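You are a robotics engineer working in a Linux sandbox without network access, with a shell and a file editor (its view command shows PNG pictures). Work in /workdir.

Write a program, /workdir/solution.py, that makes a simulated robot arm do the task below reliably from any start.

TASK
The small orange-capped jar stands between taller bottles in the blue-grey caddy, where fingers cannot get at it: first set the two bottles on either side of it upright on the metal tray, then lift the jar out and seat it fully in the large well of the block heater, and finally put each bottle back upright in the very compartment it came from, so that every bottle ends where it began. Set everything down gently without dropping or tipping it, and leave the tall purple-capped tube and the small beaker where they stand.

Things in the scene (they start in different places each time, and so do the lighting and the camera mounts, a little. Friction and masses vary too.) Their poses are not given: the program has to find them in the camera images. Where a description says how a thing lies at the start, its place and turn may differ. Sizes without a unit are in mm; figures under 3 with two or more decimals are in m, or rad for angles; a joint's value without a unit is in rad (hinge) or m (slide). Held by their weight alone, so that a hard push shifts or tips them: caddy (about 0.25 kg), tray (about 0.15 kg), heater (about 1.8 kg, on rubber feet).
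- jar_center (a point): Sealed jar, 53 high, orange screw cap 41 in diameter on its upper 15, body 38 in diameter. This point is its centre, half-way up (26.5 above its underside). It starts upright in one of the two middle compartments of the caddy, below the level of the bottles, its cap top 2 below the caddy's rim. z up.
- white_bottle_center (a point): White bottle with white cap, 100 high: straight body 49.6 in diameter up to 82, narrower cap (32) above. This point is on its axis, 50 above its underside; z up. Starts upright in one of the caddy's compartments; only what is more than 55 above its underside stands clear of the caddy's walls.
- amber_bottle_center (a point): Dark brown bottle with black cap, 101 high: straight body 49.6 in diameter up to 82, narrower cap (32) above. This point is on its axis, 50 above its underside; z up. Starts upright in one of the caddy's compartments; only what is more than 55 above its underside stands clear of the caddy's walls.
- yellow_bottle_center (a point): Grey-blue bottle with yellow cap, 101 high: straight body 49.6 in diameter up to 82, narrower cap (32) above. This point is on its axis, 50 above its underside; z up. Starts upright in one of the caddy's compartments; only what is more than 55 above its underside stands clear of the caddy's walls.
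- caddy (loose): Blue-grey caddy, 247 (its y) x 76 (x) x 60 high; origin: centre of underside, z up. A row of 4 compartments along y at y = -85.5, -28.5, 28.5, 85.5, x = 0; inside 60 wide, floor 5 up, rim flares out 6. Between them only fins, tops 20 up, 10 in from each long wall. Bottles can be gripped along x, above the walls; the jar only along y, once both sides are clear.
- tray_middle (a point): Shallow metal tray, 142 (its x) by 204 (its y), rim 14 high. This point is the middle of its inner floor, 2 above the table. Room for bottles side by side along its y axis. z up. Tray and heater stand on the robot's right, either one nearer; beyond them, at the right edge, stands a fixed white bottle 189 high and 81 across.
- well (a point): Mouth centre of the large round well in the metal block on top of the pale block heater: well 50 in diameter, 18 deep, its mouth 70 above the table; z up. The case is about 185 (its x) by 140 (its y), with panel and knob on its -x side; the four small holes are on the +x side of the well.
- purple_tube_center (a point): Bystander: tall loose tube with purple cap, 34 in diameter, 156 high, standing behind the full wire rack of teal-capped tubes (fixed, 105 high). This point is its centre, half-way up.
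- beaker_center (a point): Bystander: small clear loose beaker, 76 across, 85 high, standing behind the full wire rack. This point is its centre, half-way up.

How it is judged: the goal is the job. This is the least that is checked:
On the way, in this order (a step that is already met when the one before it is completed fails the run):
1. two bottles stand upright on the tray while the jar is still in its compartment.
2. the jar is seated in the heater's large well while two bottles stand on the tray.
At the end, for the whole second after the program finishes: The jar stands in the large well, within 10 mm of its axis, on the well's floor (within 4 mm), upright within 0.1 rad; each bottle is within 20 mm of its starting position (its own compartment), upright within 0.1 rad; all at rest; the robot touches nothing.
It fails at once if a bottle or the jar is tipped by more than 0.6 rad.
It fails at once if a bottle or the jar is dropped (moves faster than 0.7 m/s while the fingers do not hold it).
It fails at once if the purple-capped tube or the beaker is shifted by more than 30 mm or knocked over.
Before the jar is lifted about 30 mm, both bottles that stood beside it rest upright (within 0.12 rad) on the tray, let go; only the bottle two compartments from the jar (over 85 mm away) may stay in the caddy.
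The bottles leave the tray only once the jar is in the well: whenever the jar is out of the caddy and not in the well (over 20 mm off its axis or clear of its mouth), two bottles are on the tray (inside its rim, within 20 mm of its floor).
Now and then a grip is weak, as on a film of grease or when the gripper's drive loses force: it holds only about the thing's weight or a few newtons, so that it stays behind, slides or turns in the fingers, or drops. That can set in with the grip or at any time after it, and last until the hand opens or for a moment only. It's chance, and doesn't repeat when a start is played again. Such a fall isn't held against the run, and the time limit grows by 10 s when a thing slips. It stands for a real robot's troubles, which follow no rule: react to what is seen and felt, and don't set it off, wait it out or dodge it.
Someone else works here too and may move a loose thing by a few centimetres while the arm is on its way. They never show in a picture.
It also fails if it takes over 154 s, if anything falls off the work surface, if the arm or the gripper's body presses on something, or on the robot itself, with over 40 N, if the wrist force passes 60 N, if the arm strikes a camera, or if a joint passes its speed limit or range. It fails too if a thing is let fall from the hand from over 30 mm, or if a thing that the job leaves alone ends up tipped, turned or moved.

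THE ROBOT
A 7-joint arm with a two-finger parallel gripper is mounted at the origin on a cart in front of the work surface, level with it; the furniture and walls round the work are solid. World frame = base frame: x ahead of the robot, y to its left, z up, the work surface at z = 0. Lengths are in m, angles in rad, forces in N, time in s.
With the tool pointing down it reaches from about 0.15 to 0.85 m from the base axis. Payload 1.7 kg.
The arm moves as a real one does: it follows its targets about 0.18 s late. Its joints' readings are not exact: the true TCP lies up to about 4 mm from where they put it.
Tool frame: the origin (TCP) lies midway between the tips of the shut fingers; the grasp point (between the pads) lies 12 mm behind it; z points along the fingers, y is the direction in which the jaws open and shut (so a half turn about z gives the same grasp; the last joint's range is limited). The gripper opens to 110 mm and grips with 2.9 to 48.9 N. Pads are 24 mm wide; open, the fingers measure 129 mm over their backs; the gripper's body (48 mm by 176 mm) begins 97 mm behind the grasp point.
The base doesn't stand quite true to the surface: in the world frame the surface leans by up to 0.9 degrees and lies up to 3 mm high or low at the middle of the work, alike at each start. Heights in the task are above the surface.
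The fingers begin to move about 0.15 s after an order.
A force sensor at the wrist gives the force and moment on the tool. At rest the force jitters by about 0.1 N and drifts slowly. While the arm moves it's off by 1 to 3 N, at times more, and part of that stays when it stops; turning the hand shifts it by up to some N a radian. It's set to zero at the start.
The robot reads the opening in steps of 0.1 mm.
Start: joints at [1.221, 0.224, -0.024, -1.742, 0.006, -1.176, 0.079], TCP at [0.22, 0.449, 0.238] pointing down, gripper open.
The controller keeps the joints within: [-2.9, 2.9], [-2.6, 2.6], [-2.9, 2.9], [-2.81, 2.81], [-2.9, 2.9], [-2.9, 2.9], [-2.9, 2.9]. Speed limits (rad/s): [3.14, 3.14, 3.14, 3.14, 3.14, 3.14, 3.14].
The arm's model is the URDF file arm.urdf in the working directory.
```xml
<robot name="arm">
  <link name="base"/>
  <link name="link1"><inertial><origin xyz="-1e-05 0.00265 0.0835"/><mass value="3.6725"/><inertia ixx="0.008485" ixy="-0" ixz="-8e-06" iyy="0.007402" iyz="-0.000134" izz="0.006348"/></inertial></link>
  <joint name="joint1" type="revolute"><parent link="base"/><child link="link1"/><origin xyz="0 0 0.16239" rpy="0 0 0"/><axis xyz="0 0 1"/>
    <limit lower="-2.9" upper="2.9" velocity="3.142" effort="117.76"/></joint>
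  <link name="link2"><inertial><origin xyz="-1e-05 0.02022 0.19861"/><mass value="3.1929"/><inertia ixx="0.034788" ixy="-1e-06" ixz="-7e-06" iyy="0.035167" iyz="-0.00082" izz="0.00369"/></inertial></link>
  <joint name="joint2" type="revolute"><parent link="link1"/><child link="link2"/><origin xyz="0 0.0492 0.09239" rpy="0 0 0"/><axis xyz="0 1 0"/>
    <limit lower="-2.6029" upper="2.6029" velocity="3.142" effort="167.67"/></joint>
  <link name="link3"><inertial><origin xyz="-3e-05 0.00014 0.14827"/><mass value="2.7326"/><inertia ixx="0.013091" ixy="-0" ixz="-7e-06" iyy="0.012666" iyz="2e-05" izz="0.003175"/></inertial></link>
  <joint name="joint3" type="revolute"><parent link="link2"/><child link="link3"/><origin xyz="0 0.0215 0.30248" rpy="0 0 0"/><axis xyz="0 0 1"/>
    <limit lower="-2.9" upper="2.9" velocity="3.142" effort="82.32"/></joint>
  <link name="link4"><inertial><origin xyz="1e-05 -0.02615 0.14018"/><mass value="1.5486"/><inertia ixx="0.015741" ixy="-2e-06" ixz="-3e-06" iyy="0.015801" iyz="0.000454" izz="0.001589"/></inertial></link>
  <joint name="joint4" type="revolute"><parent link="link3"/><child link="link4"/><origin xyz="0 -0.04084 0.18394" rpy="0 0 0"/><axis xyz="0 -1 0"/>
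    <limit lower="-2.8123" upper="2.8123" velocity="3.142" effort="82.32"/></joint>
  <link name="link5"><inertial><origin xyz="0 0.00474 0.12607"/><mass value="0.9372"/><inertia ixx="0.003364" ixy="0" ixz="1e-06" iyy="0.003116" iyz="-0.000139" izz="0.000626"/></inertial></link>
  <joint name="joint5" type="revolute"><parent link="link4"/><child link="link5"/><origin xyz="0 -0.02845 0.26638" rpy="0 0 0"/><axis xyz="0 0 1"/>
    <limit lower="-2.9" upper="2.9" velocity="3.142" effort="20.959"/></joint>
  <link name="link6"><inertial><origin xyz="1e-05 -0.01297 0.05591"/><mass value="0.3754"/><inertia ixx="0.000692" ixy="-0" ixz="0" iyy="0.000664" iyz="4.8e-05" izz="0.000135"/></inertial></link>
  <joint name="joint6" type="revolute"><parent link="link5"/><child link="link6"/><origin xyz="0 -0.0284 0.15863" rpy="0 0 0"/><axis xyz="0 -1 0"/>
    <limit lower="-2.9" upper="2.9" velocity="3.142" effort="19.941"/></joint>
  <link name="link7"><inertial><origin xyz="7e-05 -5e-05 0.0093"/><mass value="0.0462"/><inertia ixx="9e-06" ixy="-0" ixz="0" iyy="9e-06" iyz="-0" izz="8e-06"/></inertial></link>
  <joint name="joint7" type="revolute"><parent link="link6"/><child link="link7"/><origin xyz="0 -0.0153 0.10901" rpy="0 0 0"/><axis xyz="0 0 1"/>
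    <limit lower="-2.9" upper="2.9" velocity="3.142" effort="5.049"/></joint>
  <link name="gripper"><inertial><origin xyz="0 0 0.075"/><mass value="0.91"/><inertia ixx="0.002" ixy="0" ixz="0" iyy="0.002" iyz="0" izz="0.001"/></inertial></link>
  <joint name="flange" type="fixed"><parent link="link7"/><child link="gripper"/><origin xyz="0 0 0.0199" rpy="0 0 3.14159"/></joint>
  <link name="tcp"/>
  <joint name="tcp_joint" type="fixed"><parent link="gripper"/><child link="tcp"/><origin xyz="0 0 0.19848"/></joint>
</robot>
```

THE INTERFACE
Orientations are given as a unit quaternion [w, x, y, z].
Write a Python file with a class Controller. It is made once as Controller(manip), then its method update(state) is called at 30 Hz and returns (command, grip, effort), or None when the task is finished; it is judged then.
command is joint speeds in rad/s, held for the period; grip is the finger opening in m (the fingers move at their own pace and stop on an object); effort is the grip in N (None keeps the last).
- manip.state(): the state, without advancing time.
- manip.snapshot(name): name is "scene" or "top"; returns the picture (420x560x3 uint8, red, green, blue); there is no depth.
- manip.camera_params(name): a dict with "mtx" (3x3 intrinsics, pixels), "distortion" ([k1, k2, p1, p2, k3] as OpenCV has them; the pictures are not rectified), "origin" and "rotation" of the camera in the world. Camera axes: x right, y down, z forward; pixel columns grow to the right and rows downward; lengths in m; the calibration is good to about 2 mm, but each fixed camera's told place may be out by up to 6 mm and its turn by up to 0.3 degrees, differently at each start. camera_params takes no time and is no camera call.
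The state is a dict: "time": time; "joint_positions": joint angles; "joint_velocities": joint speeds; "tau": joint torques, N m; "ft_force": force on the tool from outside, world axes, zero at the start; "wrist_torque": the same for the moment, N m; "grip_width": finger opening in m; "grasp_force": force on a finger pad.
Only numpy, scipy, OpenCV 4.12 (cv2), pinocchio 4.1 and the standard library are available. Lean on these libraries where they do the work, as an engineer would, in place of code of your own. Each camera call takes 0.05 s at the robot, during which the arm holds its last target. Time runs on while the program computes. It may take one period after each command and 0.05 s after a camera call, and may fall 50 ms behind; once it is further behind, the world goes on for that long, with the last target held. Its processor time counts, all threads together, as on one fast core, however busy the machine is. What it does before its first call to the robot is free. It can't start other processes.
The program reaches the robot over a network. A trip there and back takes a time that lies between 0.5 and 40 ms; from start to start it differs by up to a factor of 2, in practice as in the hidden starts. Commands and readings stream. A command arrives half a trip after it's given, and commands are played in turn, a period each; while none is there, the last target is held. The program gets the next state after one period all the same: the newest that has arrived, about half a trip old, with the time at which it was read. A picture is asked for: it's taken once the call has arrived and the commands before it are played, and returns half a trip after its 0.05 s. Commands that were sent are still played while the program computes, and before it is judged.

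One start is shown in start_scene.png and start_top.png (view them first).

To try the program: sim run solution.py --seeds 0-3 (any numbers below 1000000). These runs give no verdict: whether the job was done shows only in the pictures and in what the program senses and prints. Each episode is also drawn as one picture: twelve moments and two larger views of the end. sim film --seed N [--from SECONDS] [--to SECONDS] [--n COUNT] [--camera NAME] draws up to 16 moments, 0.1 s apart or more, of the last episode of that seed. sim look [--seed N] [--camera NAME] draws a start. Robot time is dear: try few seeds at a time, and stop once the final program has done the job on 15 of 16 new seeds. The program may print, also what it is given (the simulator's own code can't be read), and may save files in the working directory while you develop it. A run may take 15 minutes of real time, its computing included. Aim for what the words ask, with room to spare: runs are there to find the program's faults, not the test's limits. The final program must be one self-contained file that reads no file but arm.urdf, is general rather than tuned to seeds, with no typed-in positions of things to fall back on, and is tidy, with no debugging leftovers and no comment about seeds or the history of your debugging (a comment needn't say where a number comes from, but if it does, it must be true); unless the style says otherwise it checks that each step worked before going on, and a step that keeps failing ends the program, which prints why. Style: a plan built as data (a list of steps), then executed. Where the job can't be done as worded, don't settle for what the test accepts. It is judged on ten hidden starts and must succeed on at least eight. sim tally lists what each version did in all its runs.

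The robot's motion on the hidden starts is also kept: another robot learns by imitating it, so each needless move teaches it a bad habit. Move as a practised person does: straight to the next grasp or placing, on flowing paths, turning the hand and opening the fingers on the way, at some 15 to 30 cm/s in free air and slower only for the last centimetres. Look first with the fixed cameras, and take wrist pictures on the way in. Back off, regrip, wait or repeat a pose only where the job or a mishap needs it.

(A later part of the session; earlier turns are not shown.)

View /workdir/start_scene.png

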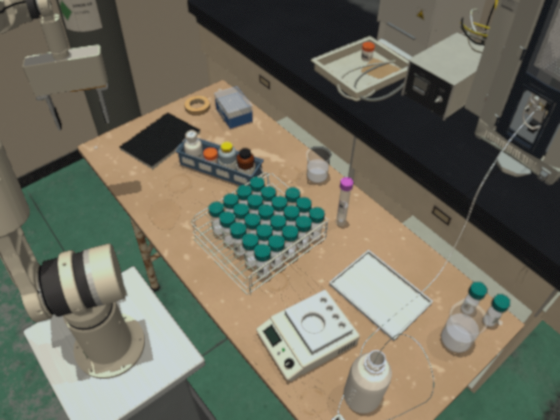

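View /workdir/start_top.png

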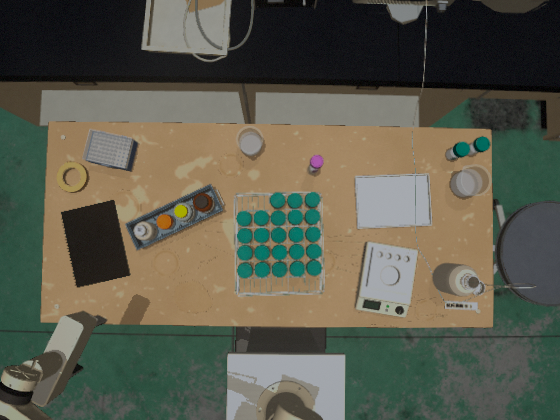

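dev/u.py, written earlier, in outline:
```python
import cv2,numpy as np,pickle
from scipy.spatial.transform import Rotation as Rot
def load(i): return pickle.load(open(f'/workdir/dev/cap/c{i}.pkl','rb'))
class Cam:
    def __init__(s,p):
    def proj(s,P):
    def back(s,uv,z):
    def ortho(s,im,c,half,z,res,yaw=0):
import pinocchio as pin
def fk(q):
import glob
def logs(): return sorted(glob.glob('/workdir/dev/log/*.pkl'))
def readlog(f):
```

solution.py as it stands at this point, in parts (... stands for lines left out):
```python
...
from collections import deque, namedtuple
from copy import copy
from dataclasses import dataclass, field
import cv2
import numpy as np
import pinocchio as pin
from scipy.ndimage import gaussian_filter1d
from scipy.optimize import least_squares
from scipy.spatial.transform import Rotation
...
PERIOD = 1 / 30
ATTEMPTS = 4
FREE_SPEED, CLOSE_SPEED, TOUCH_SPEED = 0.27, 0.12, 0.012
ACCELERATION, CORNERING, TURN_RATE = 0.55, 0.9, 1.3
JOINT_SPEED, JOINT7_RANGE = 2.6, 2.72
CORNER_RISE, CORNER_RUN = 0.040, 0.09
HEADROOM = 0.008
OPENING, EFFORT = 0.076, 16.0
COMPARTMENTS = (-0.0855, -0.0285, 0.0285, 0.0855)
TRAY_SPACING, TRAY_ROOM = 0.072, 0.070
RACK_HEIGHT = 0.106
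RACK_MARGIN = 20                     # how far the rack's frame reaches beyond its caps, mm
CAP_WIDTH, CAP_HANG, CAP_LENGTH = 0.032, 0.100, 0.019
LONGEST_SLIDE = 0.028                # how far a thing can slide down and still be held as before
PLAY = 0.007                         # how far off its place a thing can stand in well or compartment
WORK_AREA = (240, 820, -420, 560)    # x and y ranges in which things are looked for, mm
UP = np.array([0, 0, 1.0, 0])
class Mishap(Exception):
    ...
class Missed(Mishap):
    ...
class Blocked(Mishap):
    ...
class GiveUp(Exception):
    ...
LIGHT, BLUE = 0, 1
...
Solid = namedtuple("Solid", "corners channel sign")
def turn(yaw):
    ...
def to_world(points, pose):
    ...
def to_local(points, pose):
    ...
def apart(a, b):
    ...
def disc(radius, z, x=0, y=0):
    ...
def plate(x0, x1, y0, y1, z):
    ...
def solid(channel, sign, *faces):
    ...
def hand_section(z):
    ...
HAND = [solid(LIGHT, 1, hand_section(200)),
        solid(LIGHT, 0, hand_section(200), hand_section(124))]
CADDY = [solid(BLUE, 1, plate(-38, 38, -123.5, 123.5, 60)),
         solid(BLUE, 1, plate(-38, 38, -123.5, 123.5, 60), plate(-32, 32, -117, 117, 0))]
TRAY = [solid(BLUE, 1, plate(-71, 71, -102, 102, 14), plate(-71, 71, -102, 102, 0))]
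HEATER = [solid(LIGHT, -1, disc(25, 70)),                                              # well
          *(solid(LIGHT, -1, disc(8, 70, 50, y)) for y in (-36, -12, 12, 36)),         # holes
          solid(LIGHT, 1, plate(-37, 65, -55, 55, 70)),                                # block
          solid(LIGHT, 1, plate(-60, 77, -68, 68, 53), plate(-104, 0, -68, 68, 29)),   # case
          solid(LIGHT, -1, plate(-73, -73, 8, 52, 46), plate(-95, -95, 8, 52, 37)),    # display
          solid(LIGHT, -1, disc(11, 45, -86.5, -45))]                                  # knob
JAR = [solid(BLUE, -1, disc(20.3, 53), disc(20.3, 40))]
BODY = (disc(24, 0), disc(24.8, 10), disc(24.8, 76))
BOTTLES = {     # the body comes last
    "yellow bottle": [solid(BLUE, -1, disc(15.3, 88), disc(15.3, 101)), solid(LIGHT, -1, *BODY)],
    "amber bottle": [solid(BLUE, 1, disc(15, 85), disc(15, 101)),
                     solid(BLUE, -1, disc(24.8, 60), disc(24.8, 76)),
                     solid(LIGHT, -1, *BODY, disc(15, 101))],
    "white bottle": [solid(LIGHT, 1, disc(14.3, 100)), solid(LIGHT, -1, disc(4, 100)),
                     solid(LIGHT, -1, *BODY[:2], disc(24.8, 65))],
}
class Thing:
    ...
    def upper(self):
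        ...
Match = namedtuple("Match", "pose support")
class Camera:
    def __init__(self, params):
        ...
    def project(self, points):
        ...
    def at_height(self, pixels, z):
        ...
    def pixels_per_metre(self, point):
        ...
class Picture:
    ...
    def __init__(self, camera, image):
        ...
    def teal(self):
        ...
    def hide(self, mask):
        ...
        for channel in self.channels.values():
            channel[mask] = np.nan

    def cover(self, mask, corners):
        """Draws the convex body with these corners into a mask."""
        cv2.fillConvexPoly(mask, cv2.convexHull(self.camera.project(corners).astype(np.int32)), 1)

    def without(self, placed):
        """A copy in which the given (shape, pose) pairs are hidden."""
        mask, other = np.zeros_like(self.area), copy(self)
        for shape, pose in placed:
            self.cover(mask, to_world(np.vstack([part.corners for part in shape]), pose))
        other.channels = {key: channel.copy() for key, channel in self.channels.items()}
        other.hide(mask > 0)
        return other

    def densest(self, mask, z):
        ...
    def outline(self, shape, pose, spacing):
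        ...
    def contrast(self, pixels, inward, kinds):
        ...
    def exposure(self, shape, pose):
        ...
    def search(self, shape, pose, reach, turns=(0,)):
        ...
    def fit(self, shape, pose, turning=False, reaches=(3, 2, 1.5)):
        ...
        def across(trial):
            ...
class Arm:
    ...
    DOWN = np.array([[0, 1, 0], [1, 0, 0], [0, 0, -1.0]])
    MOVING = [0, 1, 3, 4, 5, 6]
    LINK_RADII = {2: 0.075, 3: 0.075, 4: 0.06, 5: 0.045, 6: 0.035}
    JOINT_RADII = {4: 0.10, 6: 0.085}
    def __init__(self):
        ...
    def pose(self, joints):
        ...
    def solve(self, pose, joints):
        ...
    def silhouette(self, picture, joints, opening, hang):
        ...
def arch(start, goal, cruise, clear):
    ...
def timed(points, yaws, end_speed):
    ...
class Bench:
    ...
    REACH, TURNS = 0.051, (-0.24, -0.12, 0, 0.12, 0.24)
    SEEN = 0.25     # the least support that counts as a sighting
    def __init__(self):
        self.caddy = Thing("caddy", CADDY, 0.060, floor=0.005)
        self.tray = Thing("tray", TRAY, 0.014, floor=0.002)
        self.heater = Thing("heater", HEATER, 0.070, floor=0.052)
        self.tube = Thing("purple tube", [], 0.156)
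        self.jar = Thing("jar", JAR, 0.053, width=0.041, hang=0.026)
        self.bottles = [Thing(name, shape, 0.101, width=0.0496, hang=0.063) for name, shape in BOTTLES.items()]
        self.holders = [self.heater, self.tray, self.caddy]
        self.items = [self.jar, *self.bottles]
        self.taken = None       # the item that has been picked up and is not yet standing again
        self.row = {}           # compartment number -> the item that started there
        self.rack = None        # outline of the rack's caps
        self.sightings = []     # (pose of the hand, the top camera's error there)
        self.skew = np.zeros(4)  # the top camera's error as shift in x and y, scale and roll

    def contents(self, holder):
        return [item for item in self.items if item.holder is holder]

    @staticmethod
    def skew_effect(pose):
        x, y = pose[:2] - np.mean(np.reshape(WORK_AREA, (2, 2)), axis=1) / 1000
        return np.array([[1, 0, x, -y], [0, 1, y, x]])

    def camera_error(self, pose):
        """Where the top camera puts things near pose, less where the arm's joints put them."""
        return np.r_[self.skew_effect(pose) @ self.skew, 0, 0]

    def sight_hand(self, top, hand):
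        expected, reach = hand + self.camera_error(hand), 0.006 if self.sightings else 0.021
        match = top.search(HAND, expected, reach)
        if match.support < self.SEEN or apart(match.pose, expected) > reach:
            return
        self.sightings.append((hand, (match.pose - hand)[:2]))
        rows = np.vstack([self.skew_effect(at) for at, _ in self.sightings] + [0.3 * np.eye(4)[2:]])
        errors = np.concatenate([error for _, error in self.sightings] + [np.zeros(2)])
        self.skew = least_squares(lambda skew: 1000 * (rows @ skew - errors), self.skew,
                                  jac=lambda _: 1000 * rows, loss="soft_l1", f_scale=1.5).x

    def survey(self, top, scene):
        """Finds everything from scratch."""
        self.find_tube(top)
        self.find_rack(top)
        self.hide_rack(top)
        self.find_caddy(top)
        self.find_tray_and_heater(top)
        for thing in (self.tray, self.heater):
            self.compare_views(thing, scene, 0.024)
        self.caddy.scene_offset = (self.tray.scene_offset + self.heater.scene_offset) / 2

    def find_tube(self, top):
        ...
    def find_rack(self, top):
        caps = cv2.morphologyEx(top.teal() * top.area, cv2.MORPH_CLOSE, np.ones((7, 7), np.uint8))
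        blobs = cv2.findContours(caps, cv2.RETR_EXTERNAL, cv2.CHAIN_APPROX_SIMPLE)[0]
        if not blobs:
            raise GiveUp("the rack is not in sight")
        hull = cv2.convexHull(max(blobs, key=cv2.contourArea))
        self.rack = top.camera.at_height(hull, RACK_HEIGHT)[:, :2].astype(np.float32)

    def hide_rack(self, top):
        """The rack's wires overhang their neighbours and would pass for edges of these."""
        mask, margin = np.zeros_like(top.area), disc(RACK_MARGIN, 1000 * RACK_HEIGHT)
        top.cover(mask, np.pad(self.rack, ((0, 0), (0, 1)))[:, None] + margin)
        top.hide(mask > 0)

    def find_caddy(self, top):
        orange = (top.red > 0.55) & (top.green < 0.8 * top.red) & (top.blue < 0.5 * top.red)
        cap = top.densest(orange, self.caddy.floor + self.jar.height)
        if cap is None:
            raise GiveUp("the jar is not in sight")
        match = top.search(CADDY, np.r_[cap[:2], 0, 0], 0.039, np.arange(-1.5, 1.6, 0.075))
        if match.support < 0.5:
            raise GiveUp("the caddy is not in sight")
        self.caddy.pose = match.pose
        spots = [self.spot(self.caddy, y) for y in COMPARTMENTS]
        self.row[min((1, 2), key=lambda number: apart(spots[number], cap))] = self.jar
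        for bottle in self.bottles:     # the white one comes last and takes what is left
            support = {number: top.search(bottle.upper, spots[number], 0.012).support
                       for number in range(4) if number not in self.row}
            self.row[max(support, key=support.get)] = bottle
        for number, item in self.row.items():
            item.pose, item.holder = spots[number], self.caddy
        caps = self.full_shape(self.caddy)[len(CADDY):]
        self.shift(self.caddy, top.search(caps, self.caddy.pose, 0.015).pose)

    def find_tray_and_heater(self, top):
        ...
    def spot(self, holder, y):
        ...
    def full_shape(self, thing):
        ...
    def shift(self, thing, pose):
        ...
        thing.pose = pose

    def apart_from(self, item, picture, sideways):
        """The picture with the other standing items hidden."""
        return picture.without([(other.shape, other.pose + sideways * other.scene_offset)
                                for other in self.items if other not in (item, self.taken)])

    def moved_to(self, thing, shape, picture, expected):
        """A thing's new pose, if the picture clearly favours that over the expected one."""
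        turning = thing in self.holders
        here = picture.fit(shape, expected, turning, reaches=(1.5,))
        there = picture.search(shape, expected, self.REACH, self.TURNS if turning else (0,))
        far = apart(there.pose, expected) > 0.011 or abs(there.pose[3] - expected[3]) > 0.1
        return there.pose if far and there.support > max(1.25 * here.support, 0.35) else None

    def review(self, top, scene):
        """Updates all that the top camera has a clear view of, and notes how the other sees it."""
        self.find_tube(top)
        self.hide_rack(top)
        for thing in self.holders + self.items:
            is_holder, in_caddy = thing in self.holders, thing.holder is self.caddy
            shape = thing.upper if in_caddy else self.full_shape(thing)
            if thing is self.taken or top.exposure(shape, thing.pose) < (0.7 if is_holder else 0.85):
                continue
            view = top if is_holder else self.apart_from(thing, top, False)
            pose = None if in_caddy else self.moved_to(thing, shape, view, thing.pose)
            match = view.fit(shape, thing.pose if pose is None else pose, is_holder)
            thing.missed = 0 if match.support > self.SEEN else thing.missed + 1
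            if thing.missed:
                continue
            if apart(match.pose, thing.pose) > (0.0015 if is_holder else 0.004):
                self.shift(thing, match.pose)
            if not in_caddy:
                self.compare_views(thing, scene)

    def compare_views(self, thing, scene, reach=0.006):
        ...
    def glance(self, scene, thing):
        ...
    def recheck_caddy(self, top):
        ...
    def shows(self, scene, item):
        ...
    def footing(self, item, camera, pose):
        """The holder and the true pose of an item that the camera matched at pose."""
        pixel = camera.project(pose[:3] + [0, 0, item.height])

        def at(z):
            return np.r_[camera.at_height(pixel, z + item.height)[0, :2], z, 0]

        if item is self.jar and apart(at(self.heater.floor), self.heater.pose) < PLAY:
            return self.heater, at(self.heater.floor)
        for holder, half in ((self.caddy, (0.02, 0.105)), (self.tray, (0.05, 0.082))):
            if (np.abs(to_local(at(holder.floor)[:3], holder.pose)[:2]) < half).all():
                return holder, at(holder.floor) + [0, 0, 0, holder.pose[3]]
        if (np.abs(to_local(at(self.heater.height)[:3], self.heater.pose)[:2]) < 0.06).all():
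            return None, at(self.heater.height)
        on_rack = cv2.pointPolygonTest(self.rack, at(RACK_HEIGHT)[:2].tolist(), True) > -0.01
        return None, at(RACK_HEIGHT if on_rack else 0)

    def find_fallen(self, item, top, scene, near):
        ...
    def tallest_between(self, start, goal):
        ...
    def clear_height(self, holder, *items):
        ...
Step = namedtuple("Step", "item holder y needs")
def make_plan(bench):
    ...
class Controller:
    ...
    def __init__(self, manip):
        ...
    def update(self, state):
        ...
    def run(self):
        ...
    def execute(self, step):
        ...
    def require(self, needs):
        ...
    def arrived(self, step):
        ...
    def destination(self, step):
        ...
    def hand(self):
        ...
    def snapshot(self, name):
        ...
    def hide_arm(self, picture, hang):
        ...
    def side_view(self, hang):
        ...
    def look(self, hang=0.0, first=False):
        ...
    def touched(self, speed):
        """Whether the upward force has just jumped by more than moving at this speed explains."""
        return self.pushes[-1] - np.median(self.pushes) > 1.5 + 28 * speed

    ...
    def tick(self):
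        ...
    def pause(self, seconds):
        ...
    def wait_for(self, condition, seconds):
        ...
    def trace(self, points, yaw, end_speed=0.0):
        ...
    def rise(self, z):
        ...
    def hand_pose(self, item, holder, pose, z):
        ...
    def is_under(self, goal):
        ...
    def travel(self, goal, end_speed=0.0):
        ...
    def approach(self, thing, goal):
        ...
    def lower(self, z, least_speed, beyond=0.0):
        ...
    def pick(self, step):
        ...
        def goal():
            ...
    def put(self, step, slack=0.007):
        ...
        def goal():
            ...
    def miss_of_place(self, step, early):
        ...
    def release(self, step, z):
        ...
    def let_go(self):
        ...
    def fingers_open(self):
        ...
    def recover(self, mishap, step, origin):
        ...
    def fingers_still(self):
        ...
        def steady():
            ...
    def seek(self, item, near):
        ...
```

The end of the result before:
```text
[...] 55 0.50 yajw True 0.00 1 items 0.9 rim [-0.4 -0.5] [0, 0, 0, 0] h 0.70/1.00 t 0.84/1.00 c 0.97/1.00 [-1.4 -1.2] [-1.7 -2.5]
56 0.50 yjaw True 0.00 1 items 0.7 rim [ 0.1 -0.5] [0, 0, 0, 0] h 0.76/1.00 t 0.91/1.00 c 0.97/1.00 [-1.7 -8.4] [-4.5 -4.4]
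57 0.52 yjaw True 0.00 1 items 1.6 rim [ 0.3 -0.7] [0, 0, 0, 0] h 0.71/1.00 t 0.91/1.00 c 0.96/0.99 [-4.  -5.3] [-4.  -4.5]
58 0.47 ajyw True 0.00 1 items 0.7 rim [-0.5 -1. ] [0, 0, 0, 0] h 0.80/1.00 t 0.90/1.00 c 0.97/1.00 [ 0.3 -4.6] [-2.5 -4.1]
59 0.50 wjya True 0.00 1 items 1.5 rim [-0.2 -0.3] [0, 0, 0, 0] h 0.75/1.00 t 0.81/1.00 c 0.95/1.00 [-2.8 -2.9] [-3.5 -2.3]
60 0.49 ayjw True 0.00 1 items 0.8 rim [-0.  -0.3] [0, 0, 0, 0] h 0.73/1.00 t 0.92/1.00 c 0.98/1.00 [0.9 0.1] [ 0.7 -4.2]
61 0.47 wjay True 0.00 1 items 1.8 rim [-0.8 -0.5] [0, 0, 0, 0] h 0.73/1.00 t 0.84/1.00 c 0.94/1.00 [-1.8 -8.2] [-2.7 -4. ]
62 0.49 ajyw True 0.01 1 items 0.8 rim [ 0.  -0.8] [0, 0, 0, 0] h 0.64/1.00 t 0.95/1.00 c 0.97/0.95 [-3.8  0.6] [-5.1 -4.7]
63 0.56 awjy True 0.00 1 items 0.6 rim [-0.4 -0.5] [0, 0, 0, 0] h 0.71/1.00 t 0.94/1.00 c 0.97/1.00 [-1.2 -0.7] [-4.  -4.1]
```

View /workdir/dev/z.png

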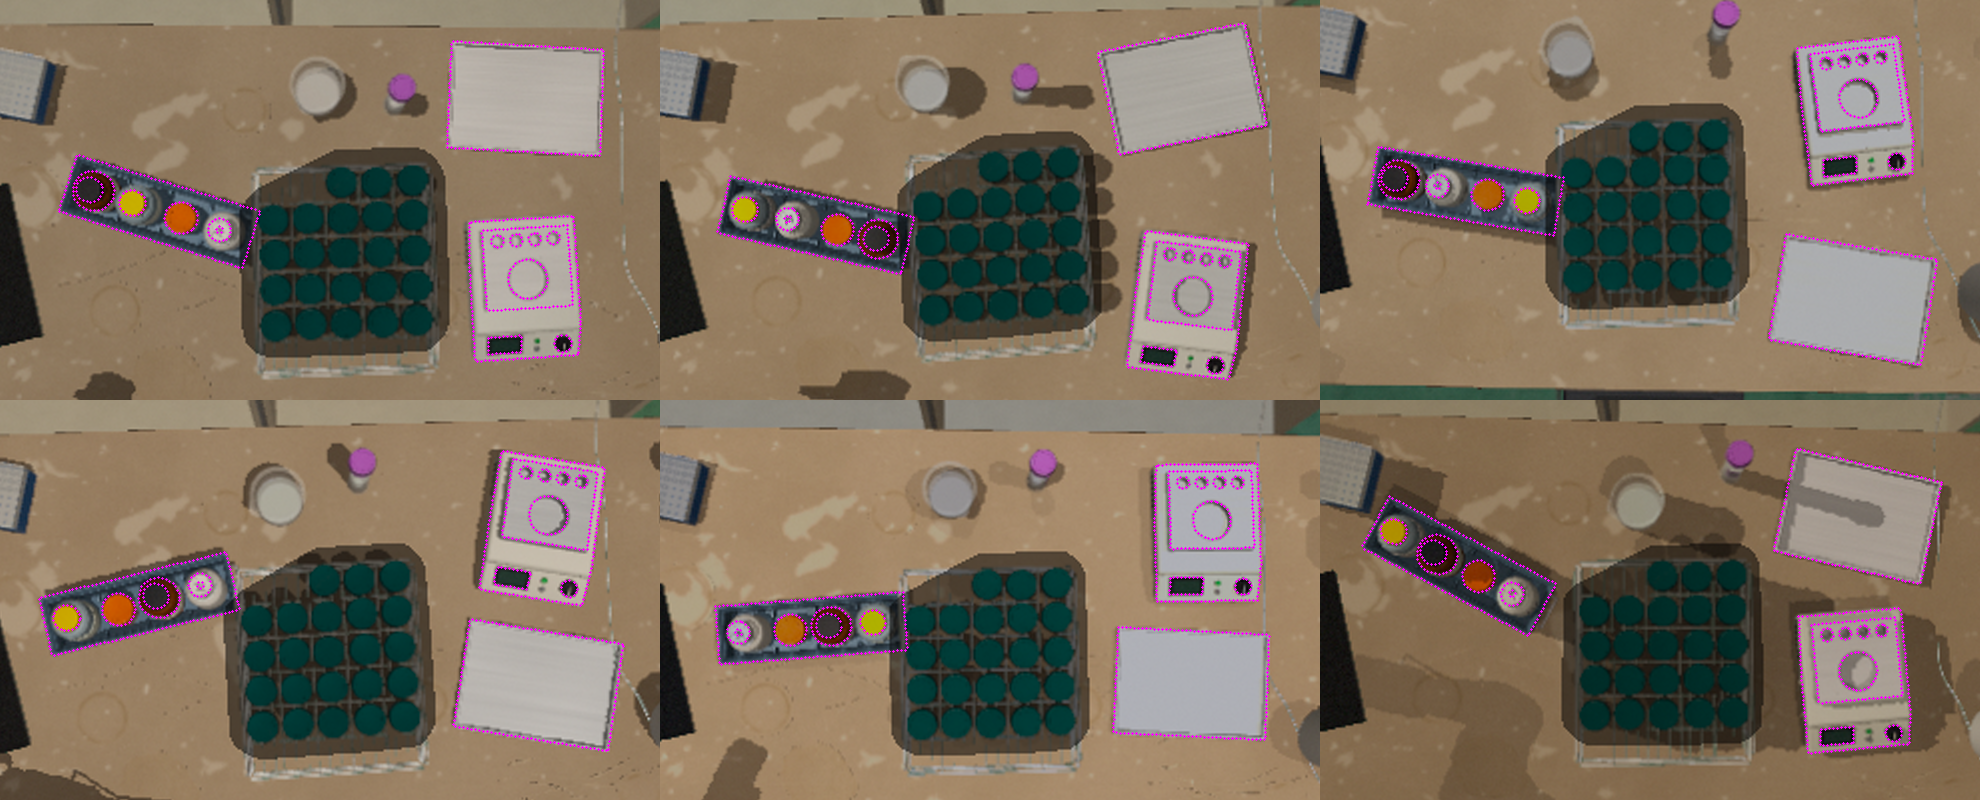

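```bash
cd /workdir; python3 - <<'E'
s=open('solution.py').read()
def rep(a,b):
    global s
    assert s.count(a)==1,(s.count(a),a); s=s.replace(a,b)
def block(a,b,new):
    global s
    i=s.index(a);j=s.index(b,i) if b else len(s); s=s[:i]+new+s[j:]
block("        hull = cv2.convexHull(max(blobs","    def find_caddy(",'''        box = cv2.boxPoints(cv2.minAreaRect(max(blobs, key=cv2.contourArea)))
        self.rack = top.camera.at_height(box, RACK_HEIGHT)

    def without_rack(self, top):
        """The rack's wires overhang their neighbours and would pass for edges of these."""
        return top.without([self.rack[:, None] + disc(RACK_MARGIN, 0)])

''')
block("    def without(self, placed)","        other.channels =",'''    def without(self, bodies):
        """A copy in which convex bodies, given by their corners, are hidden."""
        mask, other = np.zeros_like(self.area), copy(self)
        for corners in bodies:
            self.cover(mask, corners)
''')
block("        return picture.without([(other.shape","    def moved_to",'''        return picture.without(
            to_world(np.vstack([part.corners for part in other.shape]), other.pose + sideways * other.scene_offset)
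            for other in self.items if other not in (item, self.taken))

''')
rep("        self.hide_rack(top)\n        self.find_caddy(top)","        self.find_caddy(self.without_rack(top))")
rep("        self.hide_rack(top)\n        for thing","        top = self.without_rack(top)\n        for thing")
rep("        self.hide_rack(top)\n        match = top.search(self.full_shape(self.caddy), self.caddy.pose, self.REACH, self.TURNS)","        shape = self.full_shape(self.caddy)\n        match = self.without_rack(top).search(shape, self.caddy.pose, self.REACH, self.TURNS)")
rep("""        on_rack = cv2.pointPolygonTest(self.rack, at(RACK_HEIGHT)[:2].tolist(), True) > -0.01
        return None, at(RACK_HEIGHT if on_rack else 0)""","""        inside = cv2.pointPolygonTest(self.rack[:, :2].astype(np.float32), at(RACK_HEIGHT)[:2].tolist(), True)
        return None, at(RACK_HEIGHT if inside > -0.005 else 0)""")
rep("# outline of the rack's caps","# corners of the rectangle round the rack's caps")
rep("(self.tray.scene_offset + self.heater.scene_offset) / 2\n","(self.tray.scene_offset + self.heater.scene_offset) / 2\n        self.compare_views(self.caddy, scene, 0.009)\n")
open('solution.py','w').write(s)
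E
cd dev; cat > t16.py <<'E'
from u import *
import sys
for f in sorted(sum([glob.glob(a) for a in sys.argv[1:]],[])):
    L=readlog(f);g=L['grasp_force'];t=L['time'];shut=np.array([c is not None and c[1]==0 for c in L['cmd']]);out=[]
    e=np.flatnonzero(np.diff(shut.astype(int)))
    for a,b in zip(e[::2],e[1::2]):
        E=L['cmd'][a+1][2];k=np.arange(a,b);k=k[t[k]>t[a]+.75]
        if not len(k): continue
        low=k[g[k]<.85*E]
        out.append('%+.0f/%.0f'%((L['pos'][b,2]-L['pos'][k[0]-3,2])*1e3,L['ft_force'][b-1:b+5,2].max())+(' LOW[%.1f-%.1f (grip %.1f) min %.1f]'%(t[low[0]],t[low[-1]],t[a],g[k].min()) if len(low) else ''))
    print(f[-22:],*out)
E
python3 t16.py 'old/*' 'set2/*' 'set4/*'
```

```text
ld/1799220000_2008.pkl +0/8 +0/9 +47/18 +1/12 +0/16
ld/1799220000_2011.pkl +0/8 +0/8 +47/14 +1/11 +1/13
ld/1799220000_2012.pkl -1/16 -1/21 +49/8 +2/13 -12/2 LOW[40.1-45.4 (grip 39.3) min 0.0]
ld/1799220000_2016.pkl -0/9 -1/10 +46/17 +1/9 +1/10
ld/1799220590_2247.pkl +0/4 +0/6 +2/12 LOW[24.7-24.7 (grip 24.0) min 6.1] +47/13 +0/10 +0/12
ld/1799220590_2248.pkl -2/14 -2/17 +49/7 +2/10 +2/12
ld/1799220591_2251.pkl -1/10 -1/13 +55/8 LOW[23.6-23.7 (grip 22.3) min 9.6] +1/9 +1/14
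ld/1799220591_2252.pkl -2/11 -2/17 +49/6 +2/9 +2/9
t2/1799220766_2374.pkl +0/7 +0/7 +47/13 +0/8 +0/10
t2/1799220766_2375.pkl -2/18 -2/21 +49/7 +3/10 +3/12
t2/1799220766_2376.pkl +0/7 -0/7 +47/10 +1/8 +0/9
t2/1799220766_2377.pkl -2/13 -2/16 +53/7 LOW[23.6-23.7 (grip 22.6) min 7.7] +3/7 +2/9
t2/1799220833_2410.pkl +0/6 +0/7 +47/12 +0/9 -0/11
t2/1799220882_2418.pkl -2/13 -2/16 +48/8 +17/22 +2/11
t2/1799220896_2426.pkl -2/13 -2/16 +49/6 +2/8 +2/9
t2/1799220903_2434.pkl +0/8 -0/7 +47/13 +1/8 +1/9
t4/1799221396_2776.pkl -2/13 -2/16 +49/7 +2/9 +2/11
t4/1799221397_2775.pkl +0/7 -0/7 +47/10 +1/7 +0/9
t4/1799221398_2777.pkl +0/5 -0/6 +47/9 +1/8 +1/8
t4/1799221398_2778.pkl -1/11 -1/14 +49/6 +26/4 -0/0 LOW[41.3-41.4 (grip 40.5) min 0.0]
t4/1799221493_2807.pkl -0/7 -0/8 +42/2 +1/9 +1/12
t4/1799221505_2815.pkl -0/6 +0/5 +47/10 +0/7 +0/9
t4/1799221522_2823.pkl -2/13 -2/18 +49/5 +2/8 +2/11
t4/1799221526_2831.pkl -2/18 -2/19 +48/7 +3/10 +3/11
```

```bash
cd /workdir/dev; cat > p3.py <<'E'
from u import *
import sys
ims=[]
for f,a,b in [x.split(':') for x in sys.argv[1:]]:
    L=readlog(glob.glob('*/*%s.pkl'%f)[0]);k=(L['time']>float(a))&(L['time']<float(b));t=L['time'][k]
    w=L['grip_width'][k]*1e3
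    plot(t,[('z '+f,np.c_[L['pos'][k,2],L['pos'][k,1]*.2+.1]),('F',np.clip(L['ft_force'][k],-4,6)),('w',np.clip(w,np.median(w)-2,np.median(w)+2)),('g',L['grasp_force'][k])],W=640,H=200);ims.append(cv2.imread('z.png'))
cv2.imwrite('z.png',np.hstack(ims))
E
python3 p3.py 2807:22.5:29.5 2251:22:28.5 2377:22:28.5
```

View /workdir/dev/z.png

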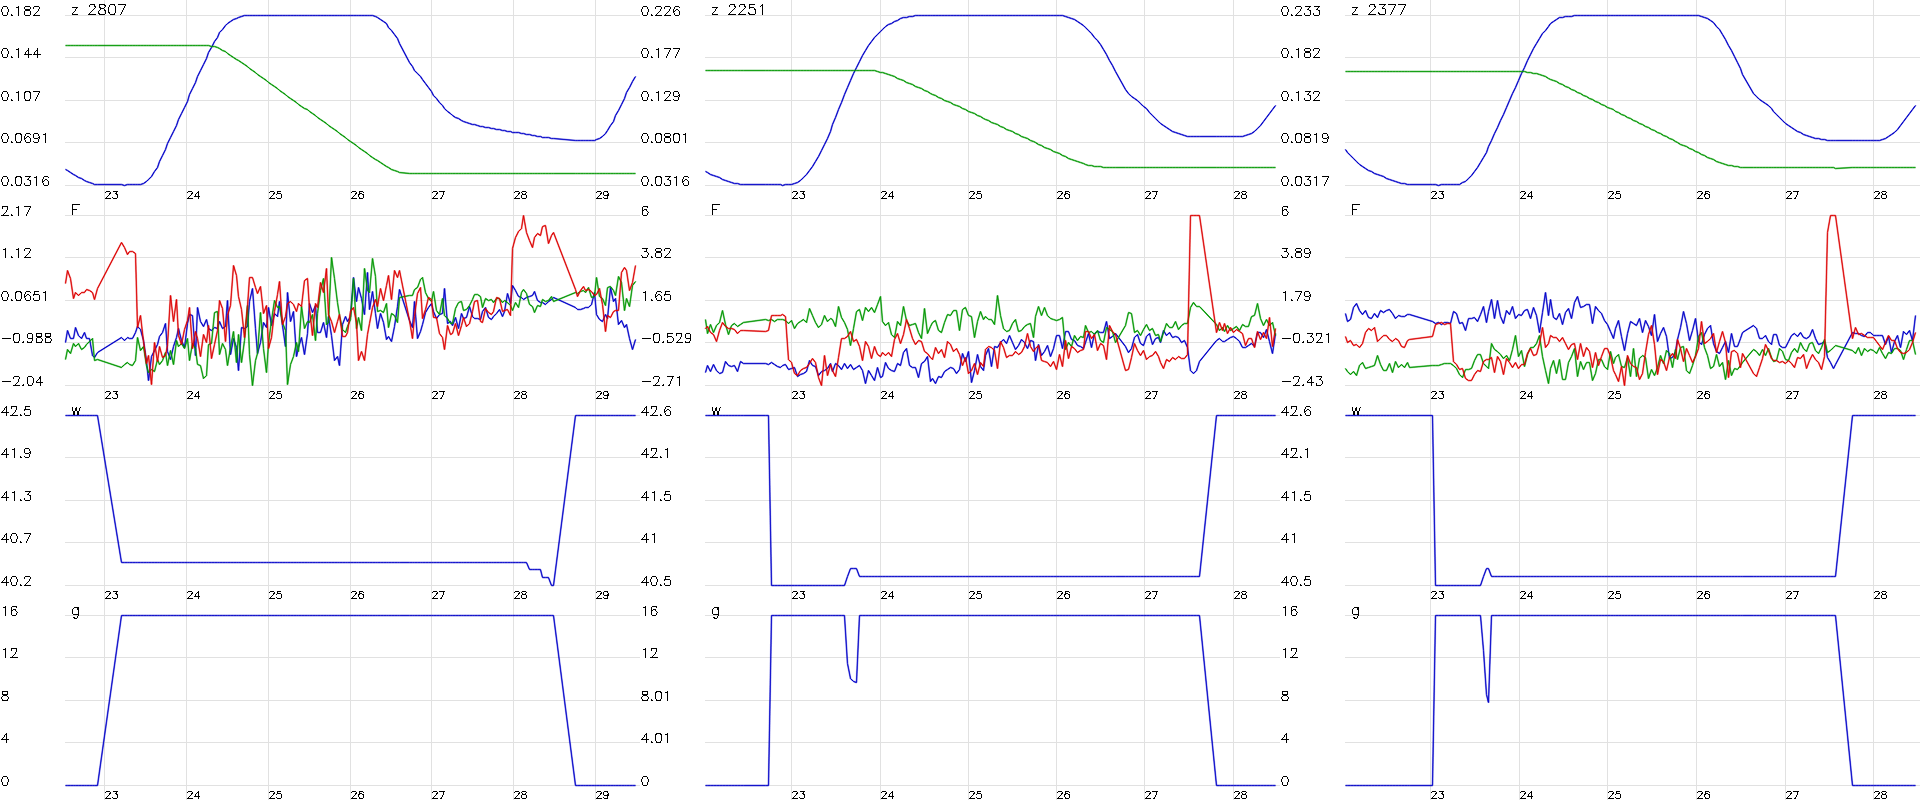

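```bash
cd /workdir/dev; cat > t17.py <<'E'
from u import *
R=[]
for f in glob.glob('set[24]/*'):
    L=readlog(f);F=L['ft_force'][:,2];v=-np.diff(L['aim'][:,2],prepend=0)*30;lat=np.linalg.norm(np.diff(L['aim'][:,:2],axis=0,prepend=0),axis=1)
    for i in range(10,len(F)-6):
        if 0.011<v[i-1]<.1201 and lat[i-1]==0 and (v[i:i+3]>.001).all() and abs(L['grasp_force'][i+3]-L['grasp_force'][i-9])<1 and '2807' not in f and '2778' not in f: R.append((v[i-1],F[i]-np.median(F[i-8:i+1])))
R=np.array(R)
for a,b in((0,.013),(.013,.025),(.025,.05),(.05,.1),(.1,.13)):
    k=(R[:,0]>a)&(R[:,0]<=b);print(a,b,k.sum(),np.sort(R[k,1])[-4:].round(2))
E
python3 t17.py
cat > inj.py <<'E'

_pick, _put, _upd = Controller.pick, Controller.put, Controller.update
def _p(self, step):
    k = self.__dict__.setdefault('n', {}); k[step.item] = n = k.get(step.item, 0) + 1
    self.first = n == 1
    d = INJ.get('slide_jar' if step.item is self.bench.jar else 'slide_bottle%d' % n, 0)
    step.item.hang += d
    try: yield from _pick(self, step)
    finally: step.item.hang -= d
    self.hang = step.item.hang; self.z0 = self.aim[2]; self.p0 = self.aim.copy()
def _q(self, step, **k):
    if step.item is self.bench.jar and 'rim' in INJ:
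        f = self.bench.camera_error; self.bench.camera_error = lambda p: f(p) + np.r_[INJ['rim'], 0, 0]
    yield from _put(self, step, **k)
    self.bench.__dict__.pop('camera_error', None)
def _u(self, st):
    out = _upd(self, st); it = self.bench.taken
    for key in list(INJ):
        if key.startswith('drop') and it is not None and self.held_width and (it is self.bench.jar) == ('jar' in key) and INJ[key][0](self):
            self.open_until = st['time'] + INJ.pop(key)[1]; print('INJECT', key, '%.1f' % st['time'], self.aim.round(3))
    if out and st['time'] < getattr(self, 'open_until', 0): out = (out[0], st['grip_width'] * 0 + (.043 if it is self.bench.jar else .052), out[2])
    return out
Controller.pick, Controller.put, Controller.update = _p, _q, _u
E
mk(){ cat inj.py > inj_$1.py; echo "INJ = $2" >> inj_$1.py; }
mk a "{'slide_jar':.013,'slide_bottle2':.011,'drop_b':(lambda s:True,.25)}"
mk b "{'rim':[.007,.007],'drop_b':(lambda s:True,.12),'drop_jar':(lambda s:s.aim[2]>.10,.2)}"
mk c "{'drop_jar':(lambda s:s.aim[1]<.06,.2)}"
mk d "{'drop_jar':(lambda s:s.aim[1]<-.13,.2),'slide_jar':.0}"
cd ..; sed -i 's/> 1.5 + 28 \* speed/> 1.15 + 30 * speed/' solution.py
for p in a:22 b:21 c:23 d:25; do n=${p%:*}; cat solution.py dev/inj_$n.py dev/rec_tail.py > dev/rec_$n.py; sim run dev/rec_$n.py --seeds ${p#*:}; done
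```

```text
0 0.013 779 [0.57 0.58 0.59 0.6 ]
0.013 0.025 360 [0.69 0.69 0.72 0.9 ]
0.025 0.05 977 [0.73 0.8  0.8  0.86]
0.05 0.1 736 [1.38 1.39 1.45 1.6 ]
0.1 0.13 1469 [1.31 1.34 1.41 1.8 ]
seed 22: ran (50.12 s, 1.54 s of it while the program computed)
  peaks (forces smoothed over 0.04 s; joint_speed as a share of its limit): {'wrist_N': 37.64, 'joint_speed': 0.54}
  printed:
    log /workdir/dev/log/1799221887_3403.pkl
    INJECT drop_b 3.8 [0.503 0.232 0.069 0.089]
    amber bottle: the grip has lost its force
    done
seed 22 drawn, picture: /workdir/pics/film_95_22.png
1 run
seed 21: ran (54.46 s, 1.89 s of it while the program computed)
  peaks (forces smoothed over 0.04 s; joint_speed as a share of its limit): {'wrist_N': 29.71, 'joint_speed': 0.28}
  printed:
    log /workdir/dev/log/1799221984_3423.pkl
    INJECT drop_b 3.7 [ 0.481  0.215  0.069 -0.367]
    INJECT drop_jar 22.9 [0.501 0.268 0.107 1.204]
    jar: the grip has lost its force
    done
seed 21 drawn, picture: /workdir/pics/film_96_21.png
1 run
seed 23: ran (37.33 s, 1.77 s of it while the program computed)
  peaks (forces smoothed over 0.04 s; joint_speed as a share of its limit): {'wrist_N': 5.75, 'joint_speed': 0.21}; upsets: ['tray was moved 27 mm at 6.2 s']
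  printed:
    log /workdir/dev/log/1799222068_3443.pkl
    the tray has been moved by 26 mm
    INJECT drop_jar 24.9 [0.507 0.054 0.18  0.582]
    jar: it is slipping out of the fingers
    jar: it is not between the fingers
    stopped: the jar fell and is not to be seen standing upright
seed 23 drawn, picture: /workdir/pics/film_97_23.png
1 run
seed 25: ran (35.42 s, 1.62 s of it while the program computed)
  peaks (forces smoothed over 0.04 s; joint_speed as a share of its limit): {'wrist_N': 17.81, 'joint_speed': 0.45}
  printed:
    log /workdir/dev/log/1799222137_3463.pkl
    jar: the grip has lost its force
    INJECT drop_jar 28.6 [ 0.588 -0.131  0.18  -0.072]
    jar: it is slipping out of the fingers
    stopped: the jar fell and is not to be seen standing upright
seed 25 drawn, picture: /workdir/pics/film_98_25.png
1 run
```

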